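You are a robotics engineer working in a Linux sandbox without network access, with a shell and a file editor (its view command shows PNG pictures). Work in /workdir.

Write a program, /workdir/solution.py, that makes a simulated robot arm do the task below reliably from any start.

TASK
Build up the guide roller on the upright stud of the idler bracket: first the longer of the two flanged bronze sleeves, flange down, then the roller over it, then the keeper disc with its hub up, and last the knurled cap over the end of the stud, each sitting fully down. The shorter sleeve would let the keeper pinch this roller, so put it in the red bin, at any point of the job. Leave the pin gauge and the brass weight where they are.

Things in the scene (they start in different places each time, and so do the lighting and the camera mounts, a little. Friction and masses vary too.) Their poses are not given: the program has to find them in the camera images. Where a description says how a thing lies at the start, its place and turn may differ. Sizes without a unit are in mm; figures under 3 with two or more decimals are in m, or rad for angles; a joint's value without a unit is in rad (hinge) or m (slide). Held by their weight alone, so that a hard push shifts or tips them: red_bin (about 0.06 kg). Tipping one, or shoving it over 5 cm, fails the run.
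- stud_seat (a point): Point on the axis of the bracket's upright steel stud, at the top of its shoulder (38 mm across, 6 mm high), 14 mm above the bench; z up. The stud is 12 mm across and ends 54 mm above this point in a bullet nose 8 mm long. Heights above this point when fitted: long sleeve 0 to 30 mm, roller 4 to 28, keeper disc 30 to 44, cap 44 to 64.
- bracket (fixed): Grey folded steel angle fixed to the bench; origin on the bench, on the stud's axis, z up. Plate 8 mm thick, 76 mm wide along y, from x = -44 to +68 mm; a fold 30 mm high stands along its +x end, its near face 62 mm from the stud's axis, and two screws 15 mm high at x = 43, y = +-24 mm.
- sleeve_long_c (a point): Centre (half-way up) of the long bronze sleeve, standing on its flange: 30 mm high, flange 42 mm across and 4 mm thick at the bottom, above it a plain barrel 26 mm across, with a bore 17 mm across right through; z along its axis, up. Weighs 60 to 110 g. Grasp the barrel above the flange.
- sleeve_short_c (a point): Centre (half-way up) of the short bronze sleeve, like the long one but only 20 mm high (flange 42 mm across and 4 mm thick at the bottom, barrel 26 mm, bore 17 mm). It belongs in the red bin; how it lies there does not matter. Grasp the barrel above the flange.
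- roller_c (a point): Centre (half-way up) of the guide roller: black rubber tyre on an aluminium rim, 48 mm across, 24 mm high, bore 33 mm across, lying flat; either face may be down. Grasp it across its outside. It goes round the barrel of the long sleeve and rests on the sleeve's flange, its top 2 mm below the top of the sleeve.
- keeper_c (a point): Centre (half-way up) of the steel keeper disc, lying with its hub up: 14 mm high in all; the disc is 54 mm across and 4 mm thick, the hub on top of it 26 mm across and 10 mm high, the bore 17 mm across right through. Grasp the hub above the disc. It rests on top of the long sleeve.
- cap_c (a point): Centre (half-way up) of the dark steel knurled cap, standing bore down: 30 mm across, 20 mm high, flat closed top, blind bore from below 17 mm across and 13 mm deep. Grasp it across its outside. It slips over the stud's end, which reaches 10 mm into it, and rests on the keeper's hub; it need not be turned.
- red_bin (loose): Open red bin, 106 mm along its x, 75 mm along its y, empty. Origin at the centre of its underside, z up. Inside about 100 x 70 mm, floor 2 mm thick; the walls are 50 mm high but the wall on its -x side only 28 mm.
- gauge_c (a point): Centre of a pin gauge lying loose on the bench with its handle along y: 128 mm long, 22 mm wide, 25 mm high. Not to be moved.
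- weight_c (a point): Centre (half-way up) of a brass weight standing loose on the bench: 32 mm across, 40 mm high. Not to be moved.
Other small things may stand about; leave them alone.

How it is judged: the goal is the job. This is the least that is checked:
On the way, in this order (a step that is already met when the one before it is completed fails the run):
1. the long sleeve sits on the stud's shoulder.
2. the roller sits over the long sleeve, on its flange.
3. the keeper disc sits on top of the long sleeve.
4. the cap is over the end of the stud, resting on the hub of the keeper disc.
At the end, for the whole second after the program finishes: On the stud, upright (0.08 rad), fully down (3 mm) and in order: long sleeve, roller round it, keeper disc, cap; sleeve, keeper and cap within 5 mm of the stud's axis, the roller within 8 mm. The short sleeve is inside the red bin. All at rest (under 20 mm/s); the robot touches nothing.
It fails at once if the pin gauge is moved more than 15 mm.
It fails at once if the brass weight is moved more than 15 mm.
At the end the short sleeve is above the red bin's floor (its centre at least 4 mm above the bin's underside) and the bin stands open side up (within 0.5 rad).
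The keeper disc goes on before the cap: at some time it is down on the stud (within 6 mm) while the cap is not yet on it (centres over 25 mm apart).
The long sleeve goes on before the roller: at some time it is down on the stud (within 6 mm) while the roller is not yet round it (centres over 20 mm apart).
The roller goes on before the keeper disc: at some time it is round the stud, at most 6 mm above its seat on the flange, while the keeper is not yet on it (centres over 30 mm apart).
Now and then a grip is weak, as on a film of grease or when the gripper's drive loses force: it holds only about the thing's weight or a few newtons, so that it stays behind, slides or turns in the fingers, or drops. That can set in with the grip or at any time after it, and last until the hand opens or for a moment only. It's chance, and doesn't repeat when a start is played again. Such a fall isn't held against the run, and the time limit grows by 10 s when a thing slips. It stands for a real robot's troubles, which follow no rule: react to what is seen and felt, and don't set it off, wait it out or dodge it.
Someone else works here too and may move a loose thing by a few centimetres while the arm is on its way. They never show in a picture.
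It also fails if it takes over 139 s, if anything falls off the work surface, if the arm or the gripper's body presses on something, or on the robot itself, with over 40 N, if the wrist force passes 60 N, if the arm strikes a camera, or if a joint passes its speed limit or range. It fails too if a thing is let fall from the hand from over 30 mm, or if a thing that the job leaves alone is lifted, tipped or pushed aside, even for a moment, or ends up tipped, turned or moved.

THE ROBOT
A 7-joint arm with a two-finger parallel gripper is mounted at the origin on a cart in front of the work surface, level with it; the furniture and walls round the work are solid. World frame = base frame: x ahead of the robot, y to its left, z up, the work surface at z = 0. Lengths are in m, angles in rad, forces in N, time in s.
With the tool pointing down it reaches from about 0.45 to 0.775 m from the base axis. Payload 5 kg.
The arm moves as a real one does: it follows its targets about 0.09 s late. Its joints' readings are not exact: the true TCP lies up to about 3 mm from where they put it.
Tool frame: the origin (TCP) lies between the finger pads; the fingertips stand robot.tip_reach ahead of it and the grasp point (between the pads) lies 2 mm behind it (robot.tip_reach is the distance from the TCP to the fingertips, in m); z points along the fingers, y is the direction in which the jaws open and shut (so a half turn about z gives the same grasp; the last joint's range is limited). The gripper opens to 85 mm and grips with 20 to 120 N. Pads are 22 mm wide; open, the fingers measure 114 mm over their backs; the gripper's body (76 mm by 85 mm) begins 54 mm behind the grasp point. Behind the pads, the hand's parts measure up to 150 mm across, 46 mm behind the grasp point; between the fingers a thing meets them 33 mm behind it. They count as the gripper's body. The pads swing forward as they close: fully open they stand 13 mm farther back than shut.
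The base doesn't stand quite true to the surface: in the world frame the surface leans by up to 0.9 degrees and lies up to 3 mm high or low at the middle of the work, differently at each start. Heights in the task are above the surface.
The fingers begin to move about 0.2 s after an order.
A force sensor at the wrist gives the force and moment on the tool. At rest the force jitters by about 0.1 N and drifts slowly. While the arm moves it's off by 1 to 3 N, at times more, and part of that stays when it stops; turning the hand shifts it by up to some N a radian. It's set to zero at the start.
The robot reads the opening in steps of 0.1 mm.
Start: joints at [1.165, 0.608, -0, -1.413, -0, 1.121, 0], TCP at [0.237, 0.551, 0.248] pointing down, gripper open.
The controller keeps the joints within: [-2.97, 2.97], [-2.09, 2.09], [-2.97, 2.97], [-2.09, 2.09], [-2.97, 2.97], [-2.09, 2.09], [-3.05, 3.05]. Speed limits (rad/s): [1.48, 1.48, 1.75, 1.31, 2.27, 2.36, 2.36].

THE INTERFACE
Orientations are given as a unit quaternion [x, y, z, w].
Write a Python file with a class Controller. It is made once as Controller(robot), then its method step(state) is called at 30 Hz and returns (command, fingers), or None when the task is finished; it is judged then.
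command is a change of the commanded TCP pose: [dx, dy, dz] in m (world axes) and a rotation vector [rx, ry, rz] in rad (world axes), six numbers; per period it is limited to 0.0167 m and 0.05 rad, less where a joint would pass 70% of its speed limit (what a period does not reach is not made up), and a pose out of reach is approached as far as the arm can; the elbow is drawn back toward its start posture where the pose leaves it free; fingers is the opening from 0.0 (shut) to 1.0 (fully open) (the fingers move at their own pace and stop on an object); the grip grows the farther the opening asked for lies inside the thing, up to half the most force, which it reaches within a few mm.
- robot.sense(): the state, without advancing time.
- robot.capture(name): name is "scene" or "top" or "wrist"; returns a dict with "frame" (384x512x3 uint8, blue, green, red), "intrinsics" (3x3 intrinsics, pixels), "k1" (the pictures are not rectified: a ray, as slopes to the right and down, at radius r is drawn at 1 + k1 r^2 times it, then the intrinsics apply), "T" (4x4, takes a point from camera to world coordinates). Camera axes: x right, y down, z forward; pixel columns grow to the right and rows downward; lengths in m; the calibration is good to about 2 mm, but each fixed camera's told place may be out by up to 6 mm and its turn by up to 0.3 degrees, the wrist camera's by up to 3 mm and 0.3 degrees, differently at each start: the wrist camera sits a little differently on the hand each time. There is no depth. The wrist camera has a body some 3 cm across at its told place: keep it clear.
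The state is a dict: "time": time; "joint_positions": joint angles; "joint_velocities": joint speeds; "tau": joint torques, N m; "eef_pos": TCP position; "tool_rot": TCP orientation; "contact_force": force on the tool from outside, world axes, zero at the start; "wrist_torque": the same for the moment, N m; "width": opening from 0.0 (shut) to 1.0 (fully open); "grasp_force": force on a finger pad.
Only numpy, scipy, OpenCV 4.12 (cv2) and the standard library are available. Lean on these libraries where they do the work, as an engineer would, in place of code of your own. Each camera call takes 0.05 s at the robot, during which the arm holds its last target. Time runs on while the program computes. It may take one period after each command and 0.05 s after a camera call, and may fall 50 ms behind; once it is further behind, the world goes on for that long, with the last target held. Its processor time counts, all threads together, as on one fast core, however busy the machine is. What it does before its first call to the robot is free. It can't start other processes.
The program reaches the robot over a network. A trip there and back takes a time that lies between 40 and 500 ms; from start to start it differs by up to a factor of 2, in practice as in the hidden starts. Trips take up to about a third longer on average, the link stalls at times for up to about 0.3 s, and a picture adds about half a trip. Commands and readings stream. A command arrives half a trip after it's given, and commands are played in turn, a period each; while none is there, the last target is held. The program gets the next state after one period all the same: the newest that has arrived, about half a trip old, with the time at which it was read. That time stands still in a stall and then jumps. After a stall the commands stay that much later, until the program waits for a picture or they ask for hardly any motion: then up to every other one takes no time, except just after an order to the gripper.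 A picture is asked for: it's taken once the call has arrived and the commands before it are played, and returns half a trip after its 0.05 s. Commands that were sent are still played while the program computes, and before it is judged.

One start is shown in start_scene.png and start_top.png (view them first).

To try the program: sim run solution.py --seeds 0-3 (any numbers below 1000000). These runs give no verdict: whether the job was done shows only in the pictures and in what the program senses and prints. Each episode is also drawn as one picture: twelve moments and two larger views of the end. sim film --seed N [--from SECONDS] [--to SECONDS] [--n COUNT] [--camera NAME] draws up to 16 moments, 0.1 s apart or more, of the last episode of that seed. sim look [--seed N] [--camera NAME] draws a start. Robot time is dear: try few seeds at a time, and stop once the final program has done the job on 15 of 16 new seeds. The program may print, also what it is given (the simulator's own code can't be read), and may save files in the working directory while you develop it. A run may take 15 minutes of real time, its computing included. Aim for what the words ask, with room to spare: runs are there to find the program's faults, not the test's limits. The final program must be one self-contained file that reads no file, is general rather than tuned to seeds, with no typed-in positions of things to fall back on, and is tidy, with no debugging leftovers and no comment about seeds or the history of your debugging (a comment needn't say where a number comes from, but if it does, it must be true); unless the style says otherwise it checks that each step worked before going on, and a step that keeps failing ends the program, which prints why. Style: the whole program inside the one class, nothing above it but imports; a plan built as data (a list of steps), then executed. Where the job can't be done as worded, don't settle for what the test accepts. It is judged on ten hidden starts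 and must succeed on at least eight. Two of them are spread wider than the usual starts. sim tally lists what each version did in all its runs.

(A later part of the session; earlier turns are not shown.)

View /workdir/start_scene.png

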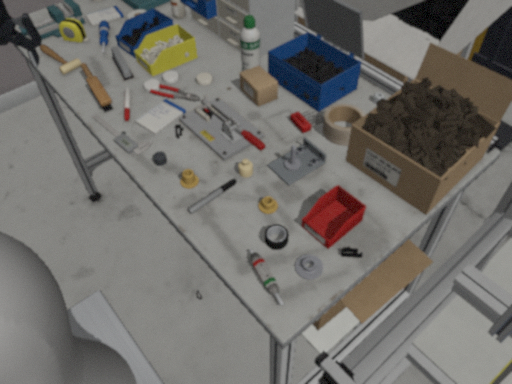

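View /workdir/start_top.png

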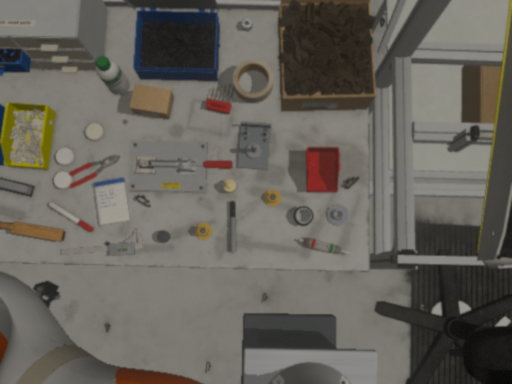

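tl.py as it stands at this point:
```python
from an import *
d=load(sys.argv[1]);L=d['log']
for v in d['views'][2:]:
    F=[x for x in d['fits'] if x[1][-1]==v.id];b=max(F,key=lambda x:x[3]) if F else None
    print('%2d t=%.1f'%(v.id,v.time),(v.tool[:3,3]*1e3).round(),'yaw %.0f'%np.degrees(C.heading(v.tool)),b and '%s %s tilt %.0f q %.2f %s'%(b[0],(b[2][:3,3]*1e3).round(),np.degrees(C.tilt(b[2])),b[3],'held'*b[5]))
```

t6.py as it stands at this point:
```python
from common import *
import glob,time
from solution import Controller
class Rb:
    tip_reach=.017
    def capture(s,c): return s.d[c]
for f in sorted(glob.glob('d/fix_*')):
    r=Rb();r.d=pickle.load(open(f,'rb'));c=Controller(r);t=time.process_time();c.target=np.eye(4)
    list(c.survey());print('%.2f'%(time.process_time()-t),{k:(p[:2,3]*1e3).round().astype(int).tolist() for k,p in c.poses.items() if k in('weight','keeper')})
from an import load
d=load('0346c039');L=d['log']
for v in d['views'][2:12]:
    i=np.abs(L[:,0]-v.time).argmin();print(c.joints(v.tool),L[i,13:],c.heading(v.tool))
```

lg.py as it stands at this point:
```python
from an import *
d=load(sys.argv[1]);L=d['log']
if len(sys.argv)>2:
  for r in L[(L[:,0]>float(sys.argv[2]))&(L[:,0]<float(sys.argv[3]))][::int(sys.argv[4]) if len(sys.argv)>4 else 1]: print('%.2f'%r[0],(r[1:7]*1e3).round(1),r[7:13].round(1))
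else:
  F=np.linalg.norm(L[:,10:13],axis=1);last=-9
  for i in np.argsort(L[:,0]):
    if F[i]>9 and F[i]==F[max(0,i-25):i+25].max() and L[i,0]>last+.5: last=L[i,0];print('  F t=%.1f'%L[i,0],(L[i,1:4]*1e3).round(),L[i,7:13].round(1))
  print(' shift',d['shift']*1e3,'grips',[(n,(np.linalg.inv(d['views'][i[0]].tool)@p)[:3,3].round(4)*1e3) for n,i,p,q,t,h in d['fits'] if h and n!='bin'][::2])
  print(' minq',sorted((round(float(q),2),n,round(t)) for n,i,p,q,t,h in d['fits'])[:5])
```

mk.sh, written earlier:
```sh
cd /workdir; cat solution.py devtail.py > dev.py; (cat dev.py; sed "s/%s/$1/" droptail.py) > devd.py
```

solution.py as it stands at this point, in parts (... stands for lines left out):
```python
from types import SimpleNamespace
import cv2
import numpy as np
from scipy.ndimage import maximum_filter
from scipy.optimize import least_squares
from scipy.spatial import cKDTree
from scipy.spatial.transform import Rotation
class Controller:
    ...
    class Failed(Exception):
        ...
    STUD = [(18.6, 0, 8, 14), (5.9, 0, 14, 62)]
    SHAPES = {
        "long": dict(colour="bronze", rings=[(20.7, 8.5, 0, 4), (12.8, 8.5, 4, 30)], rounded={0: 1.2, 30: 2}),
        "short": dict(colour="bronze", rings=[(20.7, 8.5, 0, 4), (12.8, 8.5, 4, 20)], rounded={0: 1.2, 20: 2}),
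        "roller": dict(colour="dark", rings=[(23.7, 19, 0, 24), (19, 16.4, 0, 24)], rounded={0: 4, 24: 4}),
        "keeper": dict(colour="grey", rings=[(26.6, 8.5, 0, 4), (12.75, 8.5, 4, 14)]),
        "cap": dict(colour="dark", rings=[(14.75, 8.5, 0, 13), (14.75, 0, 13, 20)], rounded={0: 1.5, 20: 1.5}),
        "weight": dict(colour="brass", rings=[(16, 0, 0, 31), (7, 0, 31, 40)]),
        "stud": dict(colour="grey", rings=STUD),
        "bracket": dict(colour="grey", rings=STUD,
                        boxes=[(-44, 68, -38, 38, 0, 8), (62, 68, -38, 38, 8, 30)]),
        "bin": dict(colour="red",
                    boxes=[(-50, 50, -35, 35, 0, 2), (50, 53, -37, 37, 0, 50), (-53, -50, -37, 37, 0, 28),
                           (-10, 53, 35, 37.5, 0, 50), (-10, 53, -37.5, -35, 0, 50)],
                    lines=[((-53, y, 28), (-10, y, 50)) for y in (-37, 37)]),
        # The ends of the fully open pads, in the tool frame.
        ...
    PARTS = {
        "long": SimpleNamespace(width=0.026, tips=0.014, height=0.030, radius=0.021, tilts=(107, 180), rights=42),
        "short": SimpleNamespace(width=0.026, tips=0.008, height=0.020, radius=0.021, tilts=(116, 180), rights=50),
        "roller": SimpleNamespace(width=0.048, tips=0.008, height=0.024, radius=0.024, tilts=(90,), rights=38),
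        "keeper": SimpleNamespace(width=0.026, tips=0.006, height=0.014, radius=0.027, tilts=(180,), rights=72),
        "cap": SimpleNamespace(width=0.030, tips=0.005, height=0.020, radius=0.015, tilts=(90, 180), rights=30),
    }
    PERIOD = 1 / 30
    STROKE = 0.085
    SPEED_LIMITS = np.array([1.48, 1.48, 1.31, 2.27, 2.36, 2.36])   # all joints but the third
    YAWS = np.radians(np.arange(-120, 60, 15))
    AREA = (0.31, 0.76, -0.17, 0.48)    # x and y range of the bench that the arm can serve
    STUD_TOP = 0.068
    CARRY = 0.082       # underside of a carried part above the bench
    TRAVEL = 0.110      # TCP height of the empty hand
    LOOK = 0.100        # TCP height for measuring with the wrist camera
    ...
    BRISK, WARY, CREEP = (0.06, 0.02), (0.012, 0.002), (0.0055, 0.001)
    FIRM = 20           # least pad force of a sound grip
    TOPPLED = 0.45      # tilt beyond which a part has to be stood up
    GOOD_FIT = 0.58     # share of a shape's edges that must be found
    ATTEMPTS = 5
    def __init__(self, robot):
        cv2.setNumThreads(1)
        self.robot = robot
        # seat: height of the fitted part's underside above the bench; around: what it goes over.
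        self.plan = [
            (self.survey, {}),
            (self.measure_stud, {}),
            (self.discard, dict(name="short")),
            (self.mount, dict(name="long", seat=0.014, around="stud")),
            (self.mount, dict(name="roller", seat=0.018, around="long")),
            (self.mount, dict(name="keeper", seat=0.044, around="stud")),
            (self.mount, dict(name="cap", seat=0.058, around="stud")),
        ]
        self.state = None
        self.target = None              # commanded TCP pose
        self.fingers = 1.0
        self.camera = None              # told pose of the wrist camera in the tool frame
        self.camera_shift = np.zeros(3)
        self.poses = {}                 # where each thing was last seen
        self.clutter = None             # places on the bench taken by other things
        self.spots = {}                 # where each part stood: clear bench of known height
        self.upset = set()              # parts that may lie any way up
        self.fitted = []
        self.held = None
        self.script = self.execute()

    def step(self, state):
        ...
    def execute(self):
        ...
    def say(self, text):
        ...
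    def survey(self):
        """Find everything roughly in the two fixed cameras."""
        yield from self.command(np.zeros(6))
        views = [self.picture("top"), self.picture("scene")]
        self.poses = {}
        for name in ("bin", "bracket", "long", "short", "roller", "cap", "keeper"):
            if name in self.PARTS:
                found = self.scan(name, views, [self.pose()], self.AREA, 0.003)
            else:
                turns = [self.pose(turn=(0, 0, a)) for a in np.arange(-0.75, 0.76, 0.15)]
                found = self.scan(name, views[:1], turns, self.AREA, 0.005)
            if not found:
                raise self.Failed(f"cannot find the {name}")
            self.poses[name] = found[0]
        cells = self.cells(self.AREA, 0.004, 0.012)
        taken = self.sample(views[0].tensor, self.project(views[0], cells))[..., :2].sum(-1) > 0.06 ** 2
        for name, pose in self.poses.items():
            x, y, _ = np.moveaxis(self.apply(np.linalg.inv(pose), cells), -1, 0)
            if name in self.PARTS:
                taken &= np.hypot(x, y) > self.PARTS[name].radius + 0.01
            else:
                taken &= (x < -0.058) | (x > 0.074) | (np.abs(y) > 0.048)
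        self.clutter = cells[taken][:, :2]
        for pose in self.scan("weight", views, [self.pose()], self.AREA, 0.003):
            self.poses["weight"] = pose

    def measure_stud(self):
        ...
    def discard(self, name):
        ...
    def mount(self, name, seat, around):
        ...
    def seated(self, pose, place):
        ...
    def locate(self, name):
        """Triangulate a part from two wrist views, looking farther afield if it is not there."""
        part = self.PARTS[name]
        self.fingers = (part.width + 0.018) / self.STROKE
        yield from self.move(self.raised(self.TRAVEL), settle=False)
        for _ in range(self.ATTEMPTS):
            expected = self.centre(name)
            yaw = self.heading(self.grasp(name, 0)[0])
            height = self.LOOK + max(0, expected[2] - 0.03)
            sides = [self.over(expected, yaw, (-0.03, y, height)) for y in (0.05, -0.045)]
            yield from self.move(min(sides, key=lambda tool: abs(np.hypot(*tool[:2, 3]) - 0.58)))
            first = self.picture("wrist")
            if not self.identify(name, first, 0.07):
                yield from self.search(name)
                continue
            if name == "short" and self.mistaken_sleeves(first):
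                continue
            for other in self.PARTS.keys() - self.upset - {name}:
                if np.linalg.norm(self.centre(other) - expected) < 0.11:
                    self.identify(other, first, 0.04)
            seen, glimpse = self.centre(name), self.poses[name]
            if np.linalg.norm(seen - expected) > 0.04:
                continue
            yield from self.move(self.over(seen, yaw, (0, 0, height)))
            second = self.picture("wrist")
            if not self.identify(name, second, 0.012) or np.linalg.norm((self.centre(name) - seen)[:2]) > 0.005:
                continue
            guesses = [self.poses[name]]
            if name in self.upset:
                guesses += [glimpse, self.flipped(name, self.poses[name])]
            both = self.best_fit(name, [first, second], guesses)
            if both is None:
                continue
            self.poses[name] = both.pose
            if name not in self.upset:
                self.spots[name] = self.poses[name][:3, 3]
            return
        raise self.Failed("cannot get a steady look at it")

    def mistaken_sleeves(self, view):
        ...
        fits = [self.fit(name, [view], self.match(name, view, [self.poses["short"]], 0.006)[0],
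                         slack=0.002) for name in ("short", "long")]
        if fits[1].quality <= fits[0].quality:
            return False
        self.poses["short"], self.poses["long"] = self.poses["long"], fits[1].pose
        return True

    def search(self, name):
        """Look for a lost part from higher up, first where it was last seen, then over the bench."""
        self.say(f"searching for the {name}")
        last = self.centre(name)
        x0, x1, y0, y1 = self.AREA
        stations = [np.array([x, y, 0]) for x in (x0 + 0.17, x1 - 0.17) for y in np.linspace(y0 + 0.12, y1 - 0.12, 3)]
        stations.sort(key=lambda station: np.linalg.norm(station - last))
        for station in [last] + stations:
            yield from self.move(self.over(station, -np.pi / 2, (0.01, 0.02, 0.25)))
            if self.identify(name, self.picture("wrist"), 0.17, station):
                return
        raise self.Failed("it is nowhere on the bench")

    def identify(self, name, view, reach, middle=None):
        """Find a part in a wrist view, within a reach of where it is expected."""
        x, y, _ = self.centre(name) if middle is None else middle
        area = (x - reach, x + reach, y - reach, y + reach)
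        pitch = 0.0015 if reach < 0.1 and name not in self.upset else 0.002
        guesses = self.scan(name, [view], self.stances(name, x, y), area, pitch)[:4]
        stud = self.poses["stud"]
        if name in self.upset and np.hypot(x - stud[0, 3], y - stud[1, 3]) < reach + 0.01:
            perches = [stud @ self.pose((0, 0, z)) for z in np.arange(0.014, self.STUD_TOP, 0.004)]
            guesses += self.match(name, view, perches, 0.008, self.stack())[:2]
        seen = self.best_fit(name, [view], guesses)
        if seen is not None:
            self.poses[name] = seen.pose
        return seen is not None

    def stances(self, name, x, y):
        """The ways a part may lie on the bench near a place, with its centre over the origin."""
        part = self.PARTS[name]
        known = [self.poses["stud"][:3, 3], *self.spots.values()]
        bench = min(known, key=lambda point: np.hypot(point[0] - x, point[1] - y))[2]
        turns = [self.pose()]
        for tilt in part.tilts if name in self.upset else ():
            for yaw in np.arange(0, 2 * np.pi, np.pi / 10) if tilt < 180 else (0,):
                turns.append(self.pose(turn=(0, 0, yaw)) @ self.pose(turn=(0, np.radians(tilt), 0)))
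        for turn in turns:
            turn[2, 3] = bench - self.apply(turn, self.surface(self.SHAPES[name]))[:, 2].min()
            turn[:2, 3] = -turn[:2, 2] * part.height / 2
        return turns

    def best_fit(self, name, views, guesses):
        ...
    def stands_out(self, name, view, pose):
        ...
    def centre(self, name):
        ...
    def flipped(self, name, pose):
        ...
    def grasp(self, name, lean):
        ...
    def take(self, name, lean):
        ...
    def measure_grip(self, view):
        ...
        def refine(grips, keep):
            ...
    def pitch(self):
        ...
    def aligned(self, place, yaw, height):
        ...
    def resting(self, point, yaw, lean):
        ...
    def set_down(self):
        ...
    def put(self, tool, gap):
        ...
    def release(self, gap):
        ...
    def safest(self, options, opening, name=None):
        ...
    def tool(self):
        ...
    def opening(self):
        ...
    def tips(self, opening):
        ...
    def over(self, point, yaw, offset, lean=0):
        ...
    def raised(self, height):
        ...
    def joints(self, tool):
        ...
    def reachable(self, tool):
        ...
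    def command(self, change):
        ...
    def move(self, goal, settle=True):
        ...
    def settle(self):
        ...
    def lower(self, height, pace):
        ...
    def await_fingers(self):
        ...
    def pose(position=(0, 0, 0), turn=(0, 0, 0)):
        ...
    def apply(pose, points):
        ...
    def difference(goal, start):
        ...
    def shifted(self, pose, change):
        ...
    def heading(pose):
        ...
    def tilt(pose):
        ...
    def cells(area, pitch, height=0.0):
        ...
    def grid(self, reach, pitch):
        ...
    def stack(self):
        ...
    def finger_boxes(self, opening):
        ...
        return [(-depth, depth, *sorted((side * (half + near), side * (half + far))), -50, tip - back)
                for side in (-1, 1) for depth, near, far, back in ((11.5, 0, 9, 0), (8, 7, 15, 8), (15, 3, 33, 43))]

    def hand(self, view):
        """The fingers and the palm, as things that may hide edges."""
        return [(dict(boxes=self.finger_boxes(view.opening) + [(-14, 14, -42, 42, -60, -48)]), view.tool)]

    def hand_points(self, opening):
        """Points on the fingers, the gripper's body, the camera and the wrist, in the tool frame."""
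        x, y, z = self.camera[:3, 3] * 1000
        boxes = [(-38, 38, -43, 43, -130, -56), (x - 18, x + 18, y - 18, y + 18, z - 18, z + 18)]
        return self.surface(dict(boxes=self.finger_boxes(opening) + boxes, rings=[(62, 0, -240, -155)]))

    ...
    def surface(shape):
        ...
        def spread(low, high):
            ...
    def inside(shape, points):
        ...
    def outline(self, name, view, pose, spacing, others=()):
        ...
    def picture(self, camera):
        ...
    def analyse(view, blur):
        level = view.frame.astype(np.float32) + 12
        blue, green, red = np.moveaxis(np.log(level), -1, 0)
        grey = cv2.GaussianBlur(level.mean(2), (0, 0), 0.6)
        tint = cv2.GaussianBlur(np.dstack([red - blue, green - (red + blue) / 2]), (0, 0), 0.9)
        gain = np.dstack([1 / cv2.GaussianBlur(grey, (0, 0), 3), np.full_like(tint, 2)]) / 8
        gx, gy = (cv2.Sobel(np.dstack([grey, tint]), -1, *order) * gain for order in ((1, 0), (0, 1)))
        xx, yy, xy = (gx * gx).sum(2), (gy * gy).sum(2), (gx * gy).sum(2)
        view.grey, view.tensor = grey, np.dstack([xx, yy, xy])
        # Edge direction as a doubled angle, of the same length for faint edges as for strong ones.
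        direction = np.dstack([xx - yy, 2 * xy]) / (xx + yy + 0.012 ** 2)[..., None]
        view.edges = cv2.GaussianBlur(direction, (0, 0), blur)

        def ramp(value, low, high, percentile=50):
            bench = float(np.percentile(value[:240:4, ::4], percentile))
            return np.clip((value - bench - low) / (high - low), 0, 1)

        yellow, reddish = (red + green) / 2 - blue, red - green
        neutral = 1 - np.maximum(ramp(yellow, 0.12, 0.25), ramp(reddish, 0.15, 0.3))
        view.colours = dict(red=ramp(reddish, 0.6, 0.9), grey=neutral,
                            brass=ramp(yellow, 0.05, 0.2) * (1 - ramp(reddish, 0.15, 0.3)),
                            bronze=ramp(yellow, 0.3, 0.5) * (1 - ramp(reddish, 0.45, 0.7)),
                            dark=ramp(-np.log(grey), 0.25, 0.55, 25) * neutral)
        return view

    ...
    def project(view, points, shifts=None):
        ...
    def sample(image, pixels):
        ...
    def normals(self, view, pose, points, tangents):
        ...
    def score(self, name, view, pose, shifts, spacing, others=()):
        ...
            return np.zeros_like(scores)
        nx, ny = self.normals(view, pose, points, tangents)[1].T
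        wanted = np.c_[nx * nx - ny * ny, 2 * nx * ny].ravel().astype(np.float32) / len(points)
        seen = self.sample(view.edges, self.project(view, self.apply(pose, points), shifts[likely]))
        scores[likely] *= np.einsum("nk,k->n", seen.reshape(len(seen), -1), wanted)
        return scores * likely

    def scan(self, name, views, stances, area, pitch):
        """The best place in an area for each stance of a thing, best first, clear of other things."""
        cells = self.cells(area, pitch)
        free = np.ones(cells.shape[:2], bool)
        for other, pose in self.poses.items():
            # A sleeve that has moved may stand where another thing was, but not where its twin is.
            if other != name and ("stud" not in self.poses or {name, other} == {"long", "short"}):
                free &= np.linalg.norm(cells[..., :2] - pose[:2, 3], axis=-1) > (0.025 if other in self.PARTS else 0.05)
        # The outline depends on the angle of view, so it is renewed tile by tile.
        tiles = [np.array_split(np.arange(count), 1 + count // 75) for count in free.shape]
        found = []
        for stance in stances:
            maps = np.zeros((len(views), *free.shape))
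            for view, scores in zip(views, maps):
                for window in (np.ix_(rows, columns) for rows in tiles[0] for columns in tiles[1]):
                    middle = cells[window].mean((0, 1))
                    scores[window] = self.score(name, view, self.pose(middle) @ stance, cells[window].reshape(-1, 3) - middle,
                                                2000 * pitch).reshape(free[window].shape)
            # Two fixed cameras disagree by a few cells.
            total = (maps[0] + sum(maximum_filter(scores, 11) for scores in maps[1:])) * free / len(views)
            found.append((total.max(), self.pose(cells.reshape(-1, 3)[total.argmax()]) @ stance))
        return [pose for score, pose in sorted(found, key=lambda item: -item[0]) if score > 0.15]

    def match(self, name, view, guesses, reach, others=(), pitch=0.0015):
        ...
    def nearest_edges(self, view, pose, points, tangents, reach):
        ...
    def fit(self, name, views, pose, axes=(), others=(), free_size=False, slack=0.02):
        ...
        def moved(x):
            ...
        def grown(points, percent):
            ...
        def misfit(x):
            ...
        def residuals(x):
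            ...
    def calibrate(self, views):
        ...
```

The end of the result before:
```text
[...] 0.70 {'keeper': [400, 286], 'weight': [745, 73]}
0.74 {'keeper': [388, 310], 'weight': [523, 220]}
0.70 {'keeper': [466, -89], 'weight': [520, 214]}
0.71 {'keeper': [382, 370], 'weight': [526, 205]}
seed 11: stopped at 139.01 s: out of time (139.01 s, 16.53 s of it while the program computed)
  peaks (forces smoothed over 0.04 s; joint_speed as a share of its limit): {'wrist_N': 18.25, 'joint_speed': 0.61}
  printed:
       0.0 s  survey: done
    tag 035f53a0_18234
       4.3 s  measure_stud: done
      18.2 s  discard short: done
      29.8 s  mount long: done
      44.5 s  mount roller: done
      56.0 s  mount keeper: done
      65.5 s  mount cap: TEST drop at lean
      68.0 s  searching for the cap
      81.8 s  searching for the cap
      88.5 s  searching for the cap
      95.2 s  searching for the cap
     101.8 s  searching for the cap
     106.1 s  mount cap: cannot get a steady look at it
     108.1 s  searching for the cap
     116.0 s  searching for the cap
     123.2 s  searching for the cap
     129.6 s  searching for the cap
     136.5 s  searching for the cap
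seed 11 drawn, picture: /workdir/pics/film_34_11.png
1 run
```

```bash
cd /workdir; python3 tl.py 035f53a0 | tail -n +25 | head -24; python3 an.py 035f53a0 65 89 | grep -c . 
```

View /workdir/m.png

```text
26 t=62.3 [477. -32. 104.] yaw 30 cap [478. -31.  84.] tilt 0 q 0.91 held
27 t=68.0 [522.   9. 157.] yaw -90 cap [545.   6.  17.] tilt 90 q 0.58 
28 t=69.4 [457. -31. 250.] yaw -90 cap [505.  78.  28.] tilt 91 q 0.67 
29 t=70.5 [460. -60. 250.] yaw -90 cap [ 335. -125.   35.] tilt 87 q 0.79 
30 t=72.3 [570. -60. 250.] yaw -90 cap [446.  47.  13.] tilt 90 q 0.67 
31 t=74.0 [460. 145. 250.] yaw -90 cap [330. 105.  18.] tilt 94 q 0.72 
32 t=75.7 [570. 145. 250.] yaw -90 cap [615. 242.  20.] tilt 90 q 0.72 
33 t=77.7 [460. 350. 250.] yaw -90 cap [327. 249.   5.] tilt 84 q 0.90 
34 t=79.5 [570. 350. 250.] yaw -90 cap [645. 489. -15.] tilt 90 q 0.77 
35 t=81.8 [593. 451. 100.] yaw -15 cap [559. 491.   0.] tilt 90 q 0.72 
36 t=83.8 [615. 482. 250.] yaw -90 cap [662. 590.  28.] tilt 91 q 0.67 
37 t=86.4 [570. 350. 250.] yaw -90 cap [645. 489. -14.] tilt 90 q 0.77 
38 t=88.5 [593. 451. 100.] yaw -15 cap [557. 491.  -3.] tilt 90 q 0.72 
39 t=90.3 [615. 482. 250.] yaw -90 cap [662. 591.  26.] tilt 91 q 0.68 
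40 t=93.0 [570. 350. 250.] yaw -90 cap [645. 490. -15.] tilt 90 q 0.78 
41 t=95.2 [593. 451. 100.] yaw -15 cap [559. 491.   2.] tilt 90 q 0.72 
42 t=97.1 [615. 482. 250.] yaw -90 cap [662. 591.  27.] tilt 91 q 0.68 
43 t=99.7 [570. 350. 250.] yaw -90 cap [645. 489. -14.] tilt 90 q 0.77 
44 t=101.8 [593. 451. 100.] yaw -15 cap [558. 491.  -2.] tilt 90 q 0.73 
45 t=103.6 [615. 482. 250.] yaw -90 cap [662. 591.  27.] tilt 91 q 0.68 
46 t=106.1 [570. 350. 250.] yaw -90 cap [645. 490. -15.] tilt 90 q 0.77 
47 t=108.1 [593. 452. 100.] yaw -15 cap [565. 510.   0.] tilt 90 q 0.66 
48 t=110.0 [615. 482. 250.] yaw -90 cap [662. 592.  27.] tilt 91 q 0.68 
49 t=113.5 [570. 350. 250.] yaw -90 cap [645. 490. -16.] tilt 90 q 0.76 
53
```

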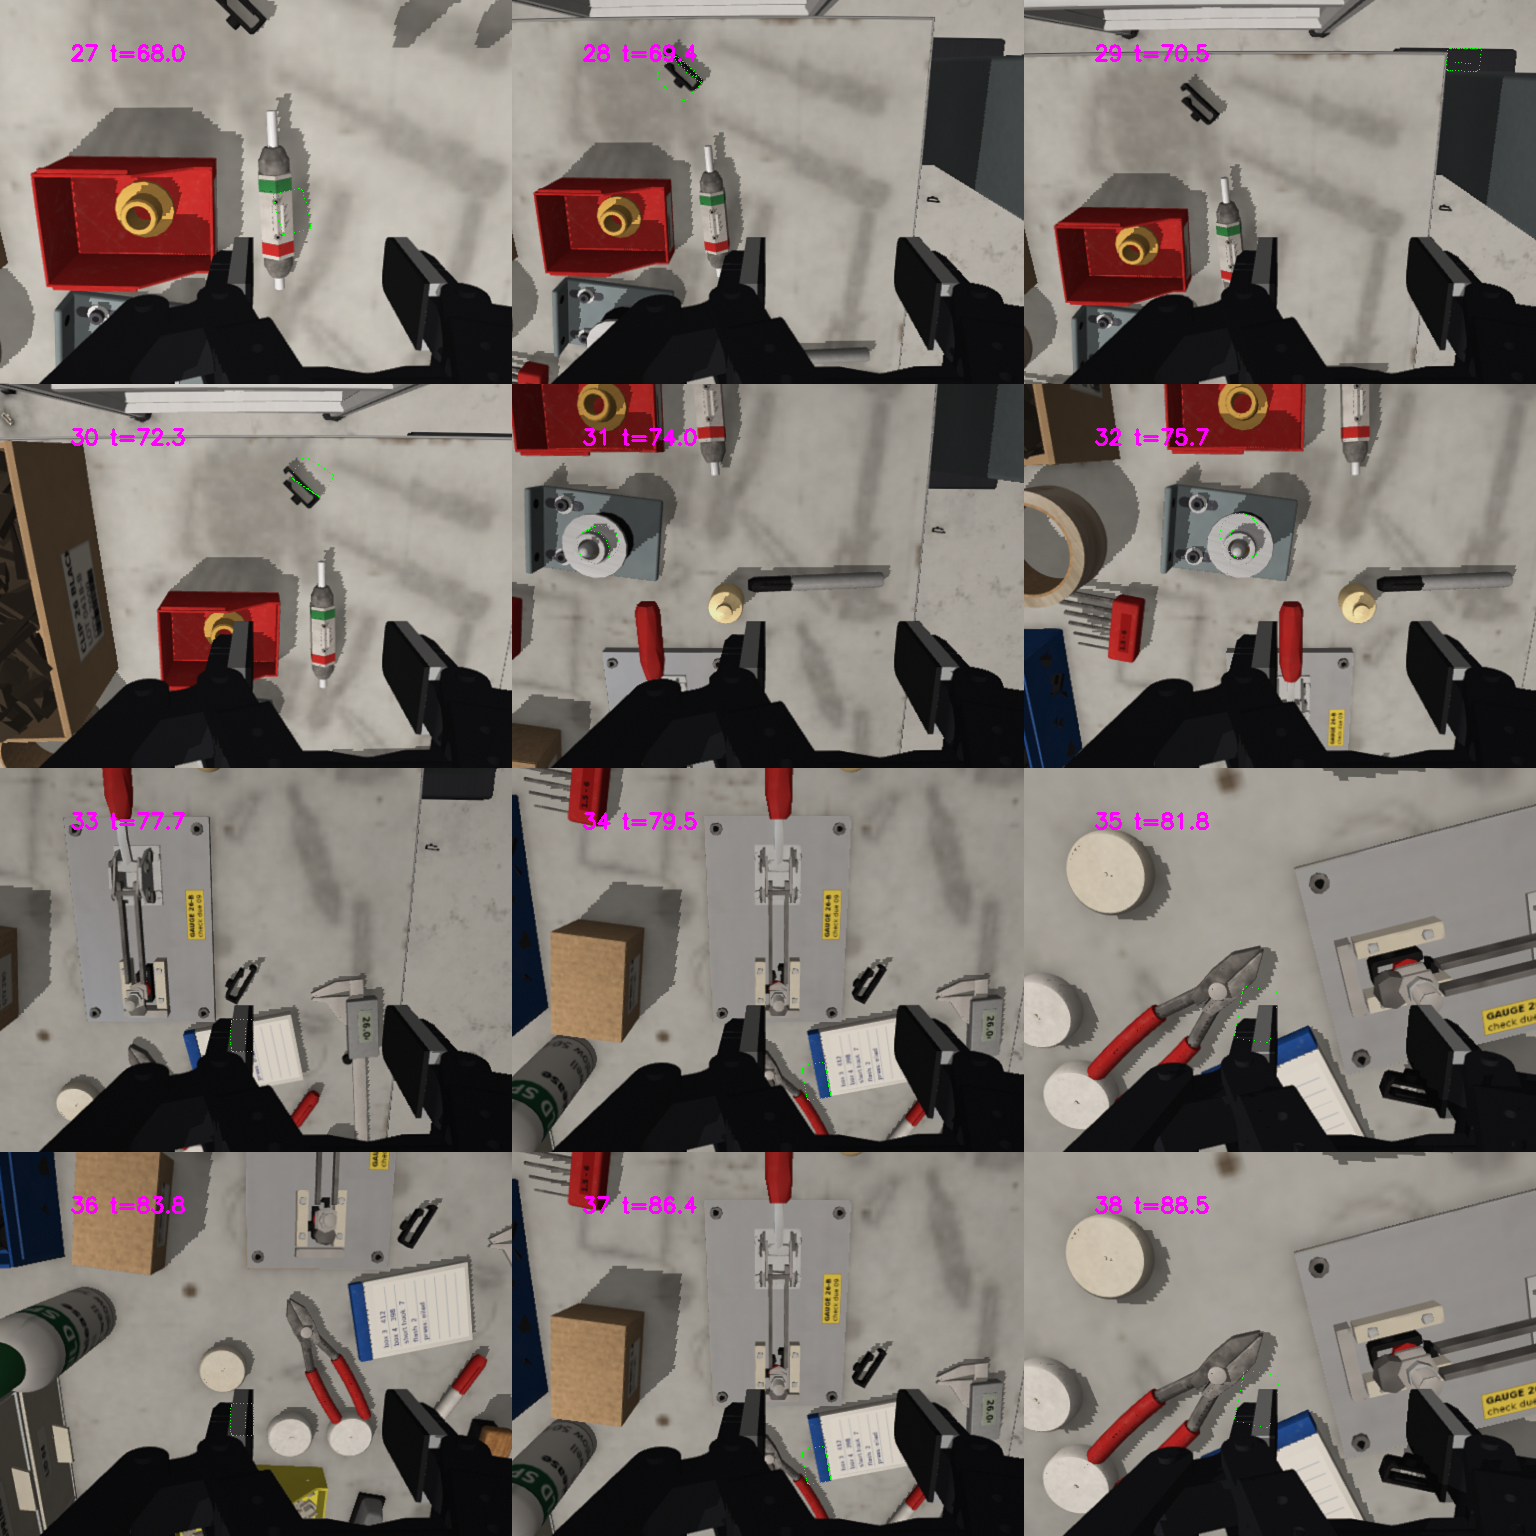

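```bash
cd /workdir; python3 - <<'E'
s=open('solution.py').read()
def rep(a,b,n=1):
    global s
    assert s.count(a)==n,(s.count(a),a); s=s.replace(a,b)
rep("brass=ramp(yellow, 0.05, 0.2) * (1 - ramp(reddish, 0.15, 0.3)),","brass=ramp(yellow, 0.05, 0.2) * ramp(np.log(grey), -0.25, -0.05),")
a=s.index('        free = np.ones(cells.shape[:2], bool)');b=s.index('        # The outline depends on the angle')
s=s[:a]+'''        free = np.ones(cells.shape[:2], bool)
        for x, y, radius in taken:
            free &= np.hypot(cells[..., 0] - x, cells[..., 1] - y) > radius
        if hasattr(views[0], "tool"):
            free &= ~self.behind_hand(views[0], cells + (0, 0, 0.012))
'''+s[b:]
rep('''    def scan(self, name, views, stances, area, pitch):
        """The best place in an area for each stance of a thing, best first, clear of other things."""''','''    def scan(self, name, views, stances, area, pitch, taken):
        """The best place in an area, outside some circles, for each stance of a thing, best first."""''')
rep('''            if name in self.PARTS:
                found = self.scan(name, views, [self.pose()], self.AREA, 0.003)
''','''            if name in self.PARTS:
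                found = self.scan(name, views, [self.pose()], self.AREA, 0.003, circles)
''')
rep("self.scan(name, views[:1], turns, self.AREA, 0.005)","self.scan(name, views[:1], turns, self.AREA, 0.005, circles)")
rep('''        self.poses = {}
        for name in ("bin"''','''        self.poses, circles = {}, []
        for name in ("bin"''')
rep('''            self.poses[name] = found[0]
''','''            self.poses[name] = found[0]
            circles.append((*found[0][:2, 3], 0.025 if name in self.PARTS else 0.05))
''')
rep('self.scan("weight", views, [self.pose()], self.AREA, 0.003)','self.scan("weight", views, [self.pose()], self.AREA, 0.003, circles)')
rep('''        area = (x - reach, x + reach, y - reach, y + reach)
''','''        x0, x1, y0, y1 = self.AREA
        x, y = np.clip((x, y), (x0, y0), (x1, y1))
        area = (max(x - reach, x0), min(x + reach, x1), max(y - reach, y0), min(y + reach, y1))
        twin = {"long": "short", "short": "long"}.get(name)
        taken = [*ignore, *([(*self.centre(twin)[:2], 0.025)] if twin else [])]
''')
rep("self.scan(name, [view], self.stances(name, x, y), area, pitch)[:4]","self.scan(name, [view], self.stances(name, x, y), area, pitch, taken)[:5]")
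rep("def identify(self, name, view, reach, middle=None):","def identify(self, name, view, reach, middle=None, ignore=()):")
rep('''            if self.identify(name, self.picture("wrist"), 0.17, station):
                return
''','''            if self.identify(name, self.picture("wrist"), 0.17, station, sightings):
                sightings.append((*self.centre(name)[:2], 0.015))
                return
''')
rep('''    def search(self, name):
        """Look for a lost part from higher up, first where it was last seen, then over the bench."""
        self.say(f"searching for the {name}")
        last = self.centre(name)
''','''    def search(self, name, last, sightings):
        """Look for a lost part from higher up, nearest first, passing over earlier false sightings."""
        self.say(f"searching for the {name}")
''')
rep("yield from self.search(name)","yield from self.search(name, last, sightings)")
rep('''        part = self.PARTS[name]
        self.fingers = (part.width + 0.018) / self.STROKE
''','''        last, sightings = self.centre(name), []
        self.fingers = (self.PARTS[name].width + 0.018) / self.STROKE
''')
rep('''    def hand_points(self''','''    def behind_hand(self, view, points):
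        """Which world points the fingers and the palm hide from the wrist camera."""
        eye, local = (self.apply(np.linalg.inv(view.tool), p) for p in (view.T[:3, 3], points))
        x, y, _ = np.moveaxis(eye + (local - eye) * (self.tips(view.opening) - eye[2]) / (local[..., 2:] - eye[2]), -1, 0)
        return (x < -0.035) | ((x < 0.012) & (np.abs(y) > view.opening / 2 - 0.003))

    def hand_points(self''')
open('solution.py','w').write(s)
E
python3 t6.py | head -16 | awk '{printf "%s %s %s | ", $5,$6,$7}'; sim film --seed 11 --from 64.6 --to 68.5 --n 8 --camera top; cp pics/$(ls -t pics | head -1) m.png
sh mk.sh "dict(cap=75,short=85)"; sim run devd.py --seeds 14; sh mk.sh "dict(long=70,roller=75)"; sim run devd.py --seeds 15
```

View /workdir/m.png

```text
'weight': [529, 208]} | 'weight': [532, 220]} | 'weight': [535, 205]} | 'weight': [526, 217]} | 'weight': [532, 202]} | 'weight': [532, 214]} | 'weight': [514, 214]} | 'weight': [526, 214]} | 'weight': [526, 205]} | 'weight': [520, 226]} | 'weight': [529, 208]} | 'weight': [532, 211]} | 'weight': [520, 211]} | 'weight': [523, 220]} | 'weight': [520, 214]} | 'weight': [526, 205]} | picture: /workdir/pics/part_2_11.png
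seed 14: stopped at 85.75 s: the force at the wrist passed 60 N (85.75 s, 4.05 s of it while the program computed)
  peaks (forces smoothed over 0.04 s; joint_speed as a share of its limit): {'wrist_N': 61.28, 'joint_speed': 0.64}
  printed:
       0.0 s  survey: done
    tag 037f9d64_18541
       4.3 s  measure_stud: done
      12.6 s  discard short: TEST drop at lean
      28.4 s  discard short: done
      40.5 s  mount long: done
      52.1 s  mount roller: done
      66.1 s  mount keeper: done
      75.3 s  mount cap: TEST drop at lean
      77.7 s  searching for the cap
seed 14 drawn, picture: /workdir/pics/film_35_14.png
1 run
seed 15: ran (103.05 s, 4.48 s of it while the program computed)
  peaks (forces smoothed over 0.04 s; joint_speed as a share of its limit): {'wrist_N': 23.89, 'joint_speed': 0.63}
  printed:
       0.0 s  survey: done
    tag 03795532_18680
       4.0 s  measure_stud: done
      16.4 s  discard short: done
      24.5 s  mount long: TEST drop at lean
      42.4 s  mount long: done
      50.3 s  mount roller: TEST drop at lean
      52.7 s  searching for the roller
      67.0 s  mount roller: done
      80.7 s  mount keeper: the grip is not sound
      91.1 s  mount keeper: done
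     101.5 s  mount cap: done
seed 15 drawn, picture: /workdir/pics/film_36_15.png
1 run
```

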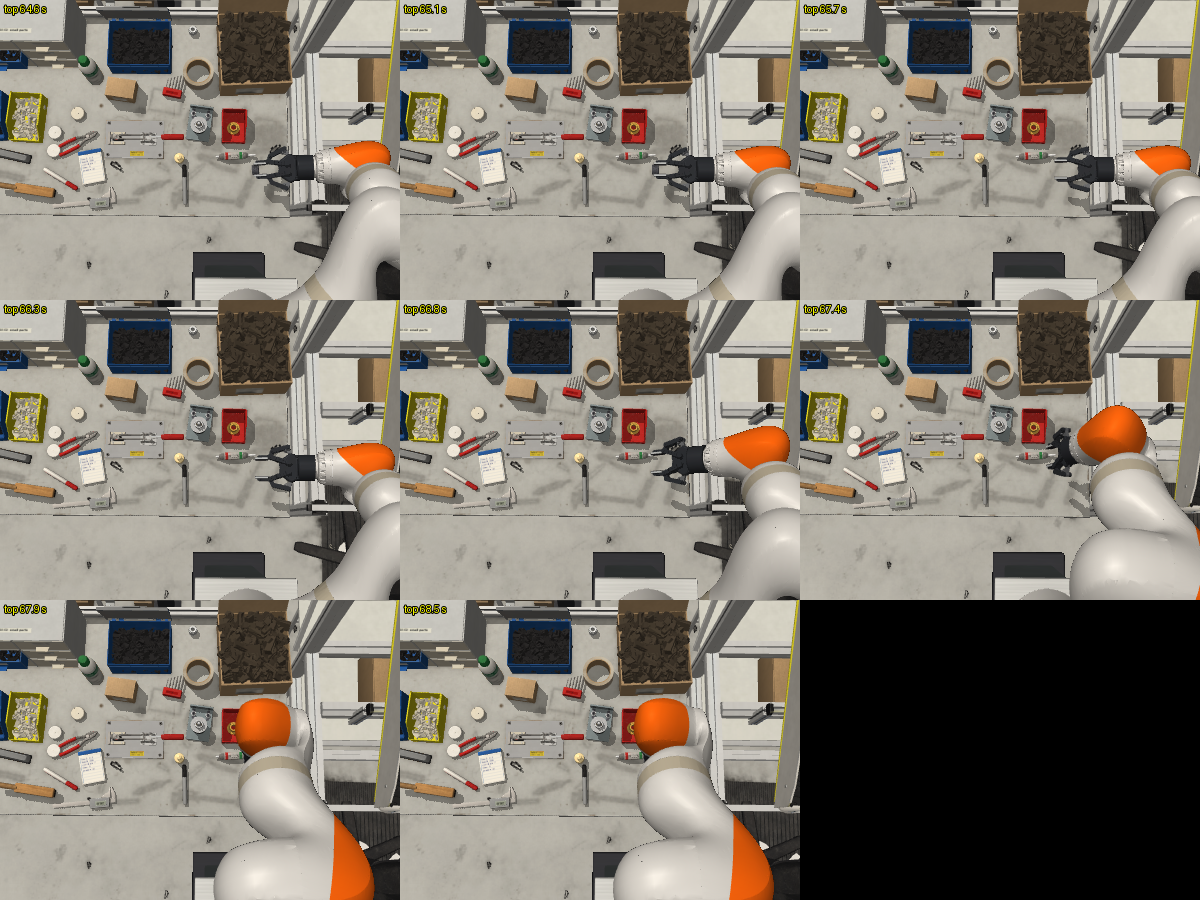

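```bash
cd /workdir; python3 tl.py 037f9d64 | tail -8;python3 an.py 037f9d64 76 86 | grep cap; python3 lg.py 037f9d64 82 86 6; python3 tl.py 03795532 | tail -14;  python3 lg.py 03795532 72 76 4;sim film --seed 14 --from 83.5 --to 85.7 --n 4 --camera wrist;python3 -c "
import cv2,glob,os,numpy as np
a=cv2.imread('m.png');b=cv2.imread(max(glob.glob('pics/*'),key=os.path.getmtime));b=cv2.resize(b,None,fx=a.shape[1]/b.shape[1],fy=a.shape[1]/b.shape[1]);cv2.imwrite('m.png',np.vstack([a,b]))"
```

View /workdir/m.png

```text
26 t=66.1 [652. 159. 125.] yaw -107 keeper [652. 158.  48.] tilt 0 q 0.89 
27 t=67.7 [539. 126. 100.] yaw -120 cap [485. 122.   3.] tilt 0 q 0.97 
28 t=68.7 [485. 122. 100.] yaw -120 cap [485. 122.   2.] tilt 0 q 0.95 
29 t=71.5 [485. 122. 108.] yaw -120 cap [485. 122.  86.] tilt 1 q 0.95 held
30 t=77.7 [530. 163. 160.] yaw -90 cap [455. 179.  30.] tilt 76 q 0.56 
31 t=79.1 [465. 123. 250.] yaw -90 cap [563.  20.  20.] tilt 85 q 0.72 
32 t=81.6 [609.  37. 100.] yaw -94 cap [563.  21.  17.] tilt 85 q 0.76 
33 t=82.7 [562.  11. 100.] yaw -94 cap [563.  21.  16.] tilt 85 q 0.93 
77.7 cap [30] [513.4 208.6  13.9] tilt 90.3 q 0.48 
77.7 cap [30] [516.  210.5  -8.8] tilt 103.4 q 0.28 
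77.7 cap [30] [495.  200.7  16.7] tilt 90.2 q 0.30 
77.7 cap [30] [454.8 179.5  30.3] tilt 75.7 q 0.56 
77.7 cap [30] [457.1 181.8  40.3] tilt 98.8 q 0.29 
79.1 cap [31] [398.8  72.1   6.3] tilt 14.8 q 0.52 
79.1 cap [31] [563.4  19.9  20.3] tilt 84.8 q 0.72 
79.1 cap [31] [562.1  -0.   21.9] tilt 95.2 q 0.58 
79.1 cap [31] [538.5 196.5  24.4] tilt 90.4 q 0.49 
79.1 cap [31] [416.5  69.3  26. ] tilt 85.8 q 0.70 
79.1 cap [31] [666.8 169.3  21.8] tilt 25.7 q 0.00 
79.1 cap [31] [667.9 167.5  17.9] tilt 19.4 q 0.00 
81.6 cap [32] [562.7  20.6  16.9] tilt 85.1 q 0.76 
81.6 cap [32] [561.6   0.7  18.7] tilt 95.0 q 0.59 
81.6 cap [32] [556.6  16.4 -10.6] tilt 6.9 q 0.44 
81.6 cap [32] [557.3  14.2   8.6] tilt 172.8 q 0.42 
81.6 cap [32] [562.   -1.8  19.9] tilt 83.9 q 0.59 
82.7 cap [33] [562.8  21.   16.5] tilt 85.3 q 0.93 
82.7 cap [33] [561.6   1.1  18.1] tilt 94.7 q 0.71 
82.7 cap [33] [561.6   4.4  14.1] tilt 8.1 q 0.49 
82.7 cap [33] [562.8  21.   16.5] tilt 85.3 q 0.92 
82.7 cap [33] [563.1   6.9  33.8] tilt 171.8 q 0.37 
82.7 cap [32, 33] [562.7  20.7  16.9] tilt 85.3 q 0.83 
82.7 cap [32, 33] [562.7  20.7  17. ] tilt 85.4 q 0.83 
82.7 cap [32, 33] [561.6   0.8  18.6] tilt 94.8 q 0.64 
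82.08 [609.7  36.7 100.  609.   36.3 100. ] [48.  48.   0.  -0.   0.3  0. ]
82.28 [607.4  35.6 100.  582.7  21.9 100. ] [48.  48.   0.   2.3  1.  -0.5]
82.47 [580.8  20.8  99.9 562.3  10.7 100. ] [48.  48.   0.  -1.   0.  -0.3]
82.67 [562.6  10.8 100.1 562.1  10.7 100. ] [48.  48.   0.  -0.7 -0.1 -0.1]
83.36 [562.1  10.7 100.  562.1  10.5 100. ] [48.  48.   0.   0.2  0.5 -0.2]
83.58 [562.1  10.9 100.  562.1   9.8 100. ] [48.  48.   0.   0.4  1.3 -0.3]
83.78 [561.9   9.9  99.8 562.1   8.9 100. ] [48.  48.   0.   0.3 -0.4  0. ]
83.97 [561.9   8.9  99.8 562.    8.2 100. ] [48.  48.   0.  -0.6 -0.   0.6]
84.17 [561.9   7.8  99.8 562.    8.  100. ] [48.  48.   0.  -0.3 -0.9 -0.7]
84.38 [562.    7.9  99.9 562.    8.   99.1] [48.  48.   0.  -0.1  0.2  0. ]
84.47 [562.    8.  100.  562.    8.   72.1] [48.  48.   0.  -0.2  0.2  0.1]
84.78 [562.1   8.   96.9 562.    8.   56.3] [48.  48.   0.  -0.1  0.5  2.5]
84.98 [562.1   8.   68.9 562.    8.   53.9] [48.  48.   0.   0.6  0.8 -0.8]
85.17 [561.8   8.1  56.3 562.    8.   41.9] [48.  48.   0.   0.4  0.2 -0.2]
85.38 [562.1   8.   52.5 562.    8.   32.6] [48.  48.   0.   0.3 -0.1  0.1]
27 t=67.0 [627.  78. 116.] yaw -81 roller [626.  77.  20.] tilt 0 q 0.91 
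28 t=68.6 [398. 334. 100.] yaw -30 keeper [402. 281.  -2.] tilt 0 q 0.92 
29 t=69.3 [402. 281. 100.] yaw -30 keeper [402. 282.  -1.] tilt 0 q 0.92 
30 t=72.3 [402. 282. 107.] yaw -30 keeper [403. 281.  80.] tilt 0 q 0.90 held
31 t=81.3 [399. 336. 100.] yaw -30 keeper [402. 281.  -2.] tilt 1 q 0.91 
32 t=82.1 [402. 281. 100.] yaw -30 keeper [402. 281.   1.] tilt 1 q 0.90 
33 t=84.9 [402. 281. 107.] yaw -30 keeper [402. 281.  84.] tilt 0 q 0.88 held
34 t=86.8 [626.  79. 107.] yaw -81 keeper [626.  79.  84.] tilt 1 q 0.84 held
35 t=91.1 [627.  79. 125.] yaw -81 keeper [626.  79.  43.] tilt 0 q 0.94 
36 t=92.5 [477.  -5. 100.] yaw -90 cap [432. -35.  -2.] tilt 0 q 0.97 
37 t=93.3 [432. -35. 100.] yaw -90 cap [431. -35.  -4.] tilt 0 q 0.91 
38 t=96.6 [431. -34. 106.] yaw -90 cap [431. -34.  84.] tilt 0 q 0.94 held
39 t=98.3 [626.  79. 106.] yaw -81 cap [626.  79.  84.] tilt 0 q 0.92 held
40 t=101.5 [627.  79. 129.] yaw -81 cap [626.  79.  60.] tilt 0 q 0.98 
72.03 [402.8 281.6  83.3 402.7 281.6 106.7] [21.3 16.  58.8  0.5 -0.7 -0.8]
72.17 [402.9 281.7 102.4 402.7 281.6 106.8] [21.2 16.  58.8  0.3 -0.4  1. ]
72.29 [402.8 281.6 106.6 402.7 281.6 106.9] [21.2 16.  58.8 -0.1 -0.7 -0.4]
72.95 [402.7 281.5 106.9 402.4 281.6 108.7] [21.2 16.  58.8 -0.1 -0.5 -1. ]
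73.08 [402.4 281.6 108.4 402.3 281.6 109.6] [21.2 16.  58.8  0.3 -0.7 -1. ]
73.22 [402.3 281.6 109.5 402.3 281.6 105.6] [21.2 16.  58.8  0.2 -0.7 -0.9]
73.33 [402.4 281.7 107.7 402.3 281.6  97.6] [21.2 16.  58.8  0.7 -0.6  0.1]
73.48 [402.3 281.6  99.3 402.3 281.6  89.6] [21.2 16.  58.8  0.1 -0.4 -1. ]
73.62 [402.3 281.6  91.2 402.3 281.6  81.6] [21.2 16.  58.8  0.1 -0.4 -1. ]
73.75 [402.3 281.6  83.2 402.3 281.6  73.6] [21.2 16.  58.8 -0.4 -0.4 -1.3]
73.86 [402.3 281.6  76.7 402.3 281.6  65.6] [21.2 16.  58.8  0.1 -1.1 -0.8]
74.01 [402.3 281.6  68.8 402.3 281.6  57.6] [21.2 16.  58.8 -0.1 -1.  -0.3]
74.15 [402.3 281.6  60.8 402.3 281.6  49.6] [21.2 16.  58.8  0.1 -1.1 -0.6]
74.28 [402.3 281.6  52.7 402.3 281.6  47.6] [21.2 16.  58.8 -0.1 -0.6 -0.5]
74.33 [402.3 281.6  50.3 402.3 281.6  47.6] [21.2 16.  58.8 -0.  -0.5 -0.8]
74.33 [402.3 281.6  50.3 402.3 281.6  47.6] [21.2 16.  58.8 -0.  -0.5 -0.8]
74.67 [402.3 281.6  47.5 402.3 281.6  47. ] [21.2 16.  58.8  0.3 -0.6 -0.8]
74.82 [402.3 281.6  47.5 402.3 281.6  46.5] [21.2 16.  58.8  0.3 -0.5 -0.9]
74.94 [402.3 281.6  47.5 402.3 281.6  46.5] [21.2 16.  58.8  0.3 -0.6 -0.7]
75.03 [402.3 281.6  47.3 402.3 281.6  46.3] [21.2 16.  58.8  0.4 -0.5 -0.8]
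75.20 [402.3 281.6  46.5 402.3 281.6  45.5] [21.2 16.  58.8  0.2 -0.6 -0.8]
75.34 [402.3 281.6  46.5 402.3 281.6  45.5] [21.2 16.  58.8  0.1 -0.6 -0.7]
75.47 [402.3 281.6  46.2 402.3 281.6  45.2] [21.2 16.  58.8  0.2 -0.8 -0.8]
75.62 [402.3 281.6  45.6 402.3 281.6  44.6] [21.2 16.  58.8  0.1 -0.7 -0.8]
75.74 [402.3 281.6  45.4 402.3 281.6  44.4] [21.2 16.  58.8  0.1 -0.8 -0.8]
75.88 [402.3 281.6  45.2 402.3 281.6  44.2] [21.2 16.  58.8  0.  -0.7 -0.7]
picture: /workdir/pics/part_3_14.png
```

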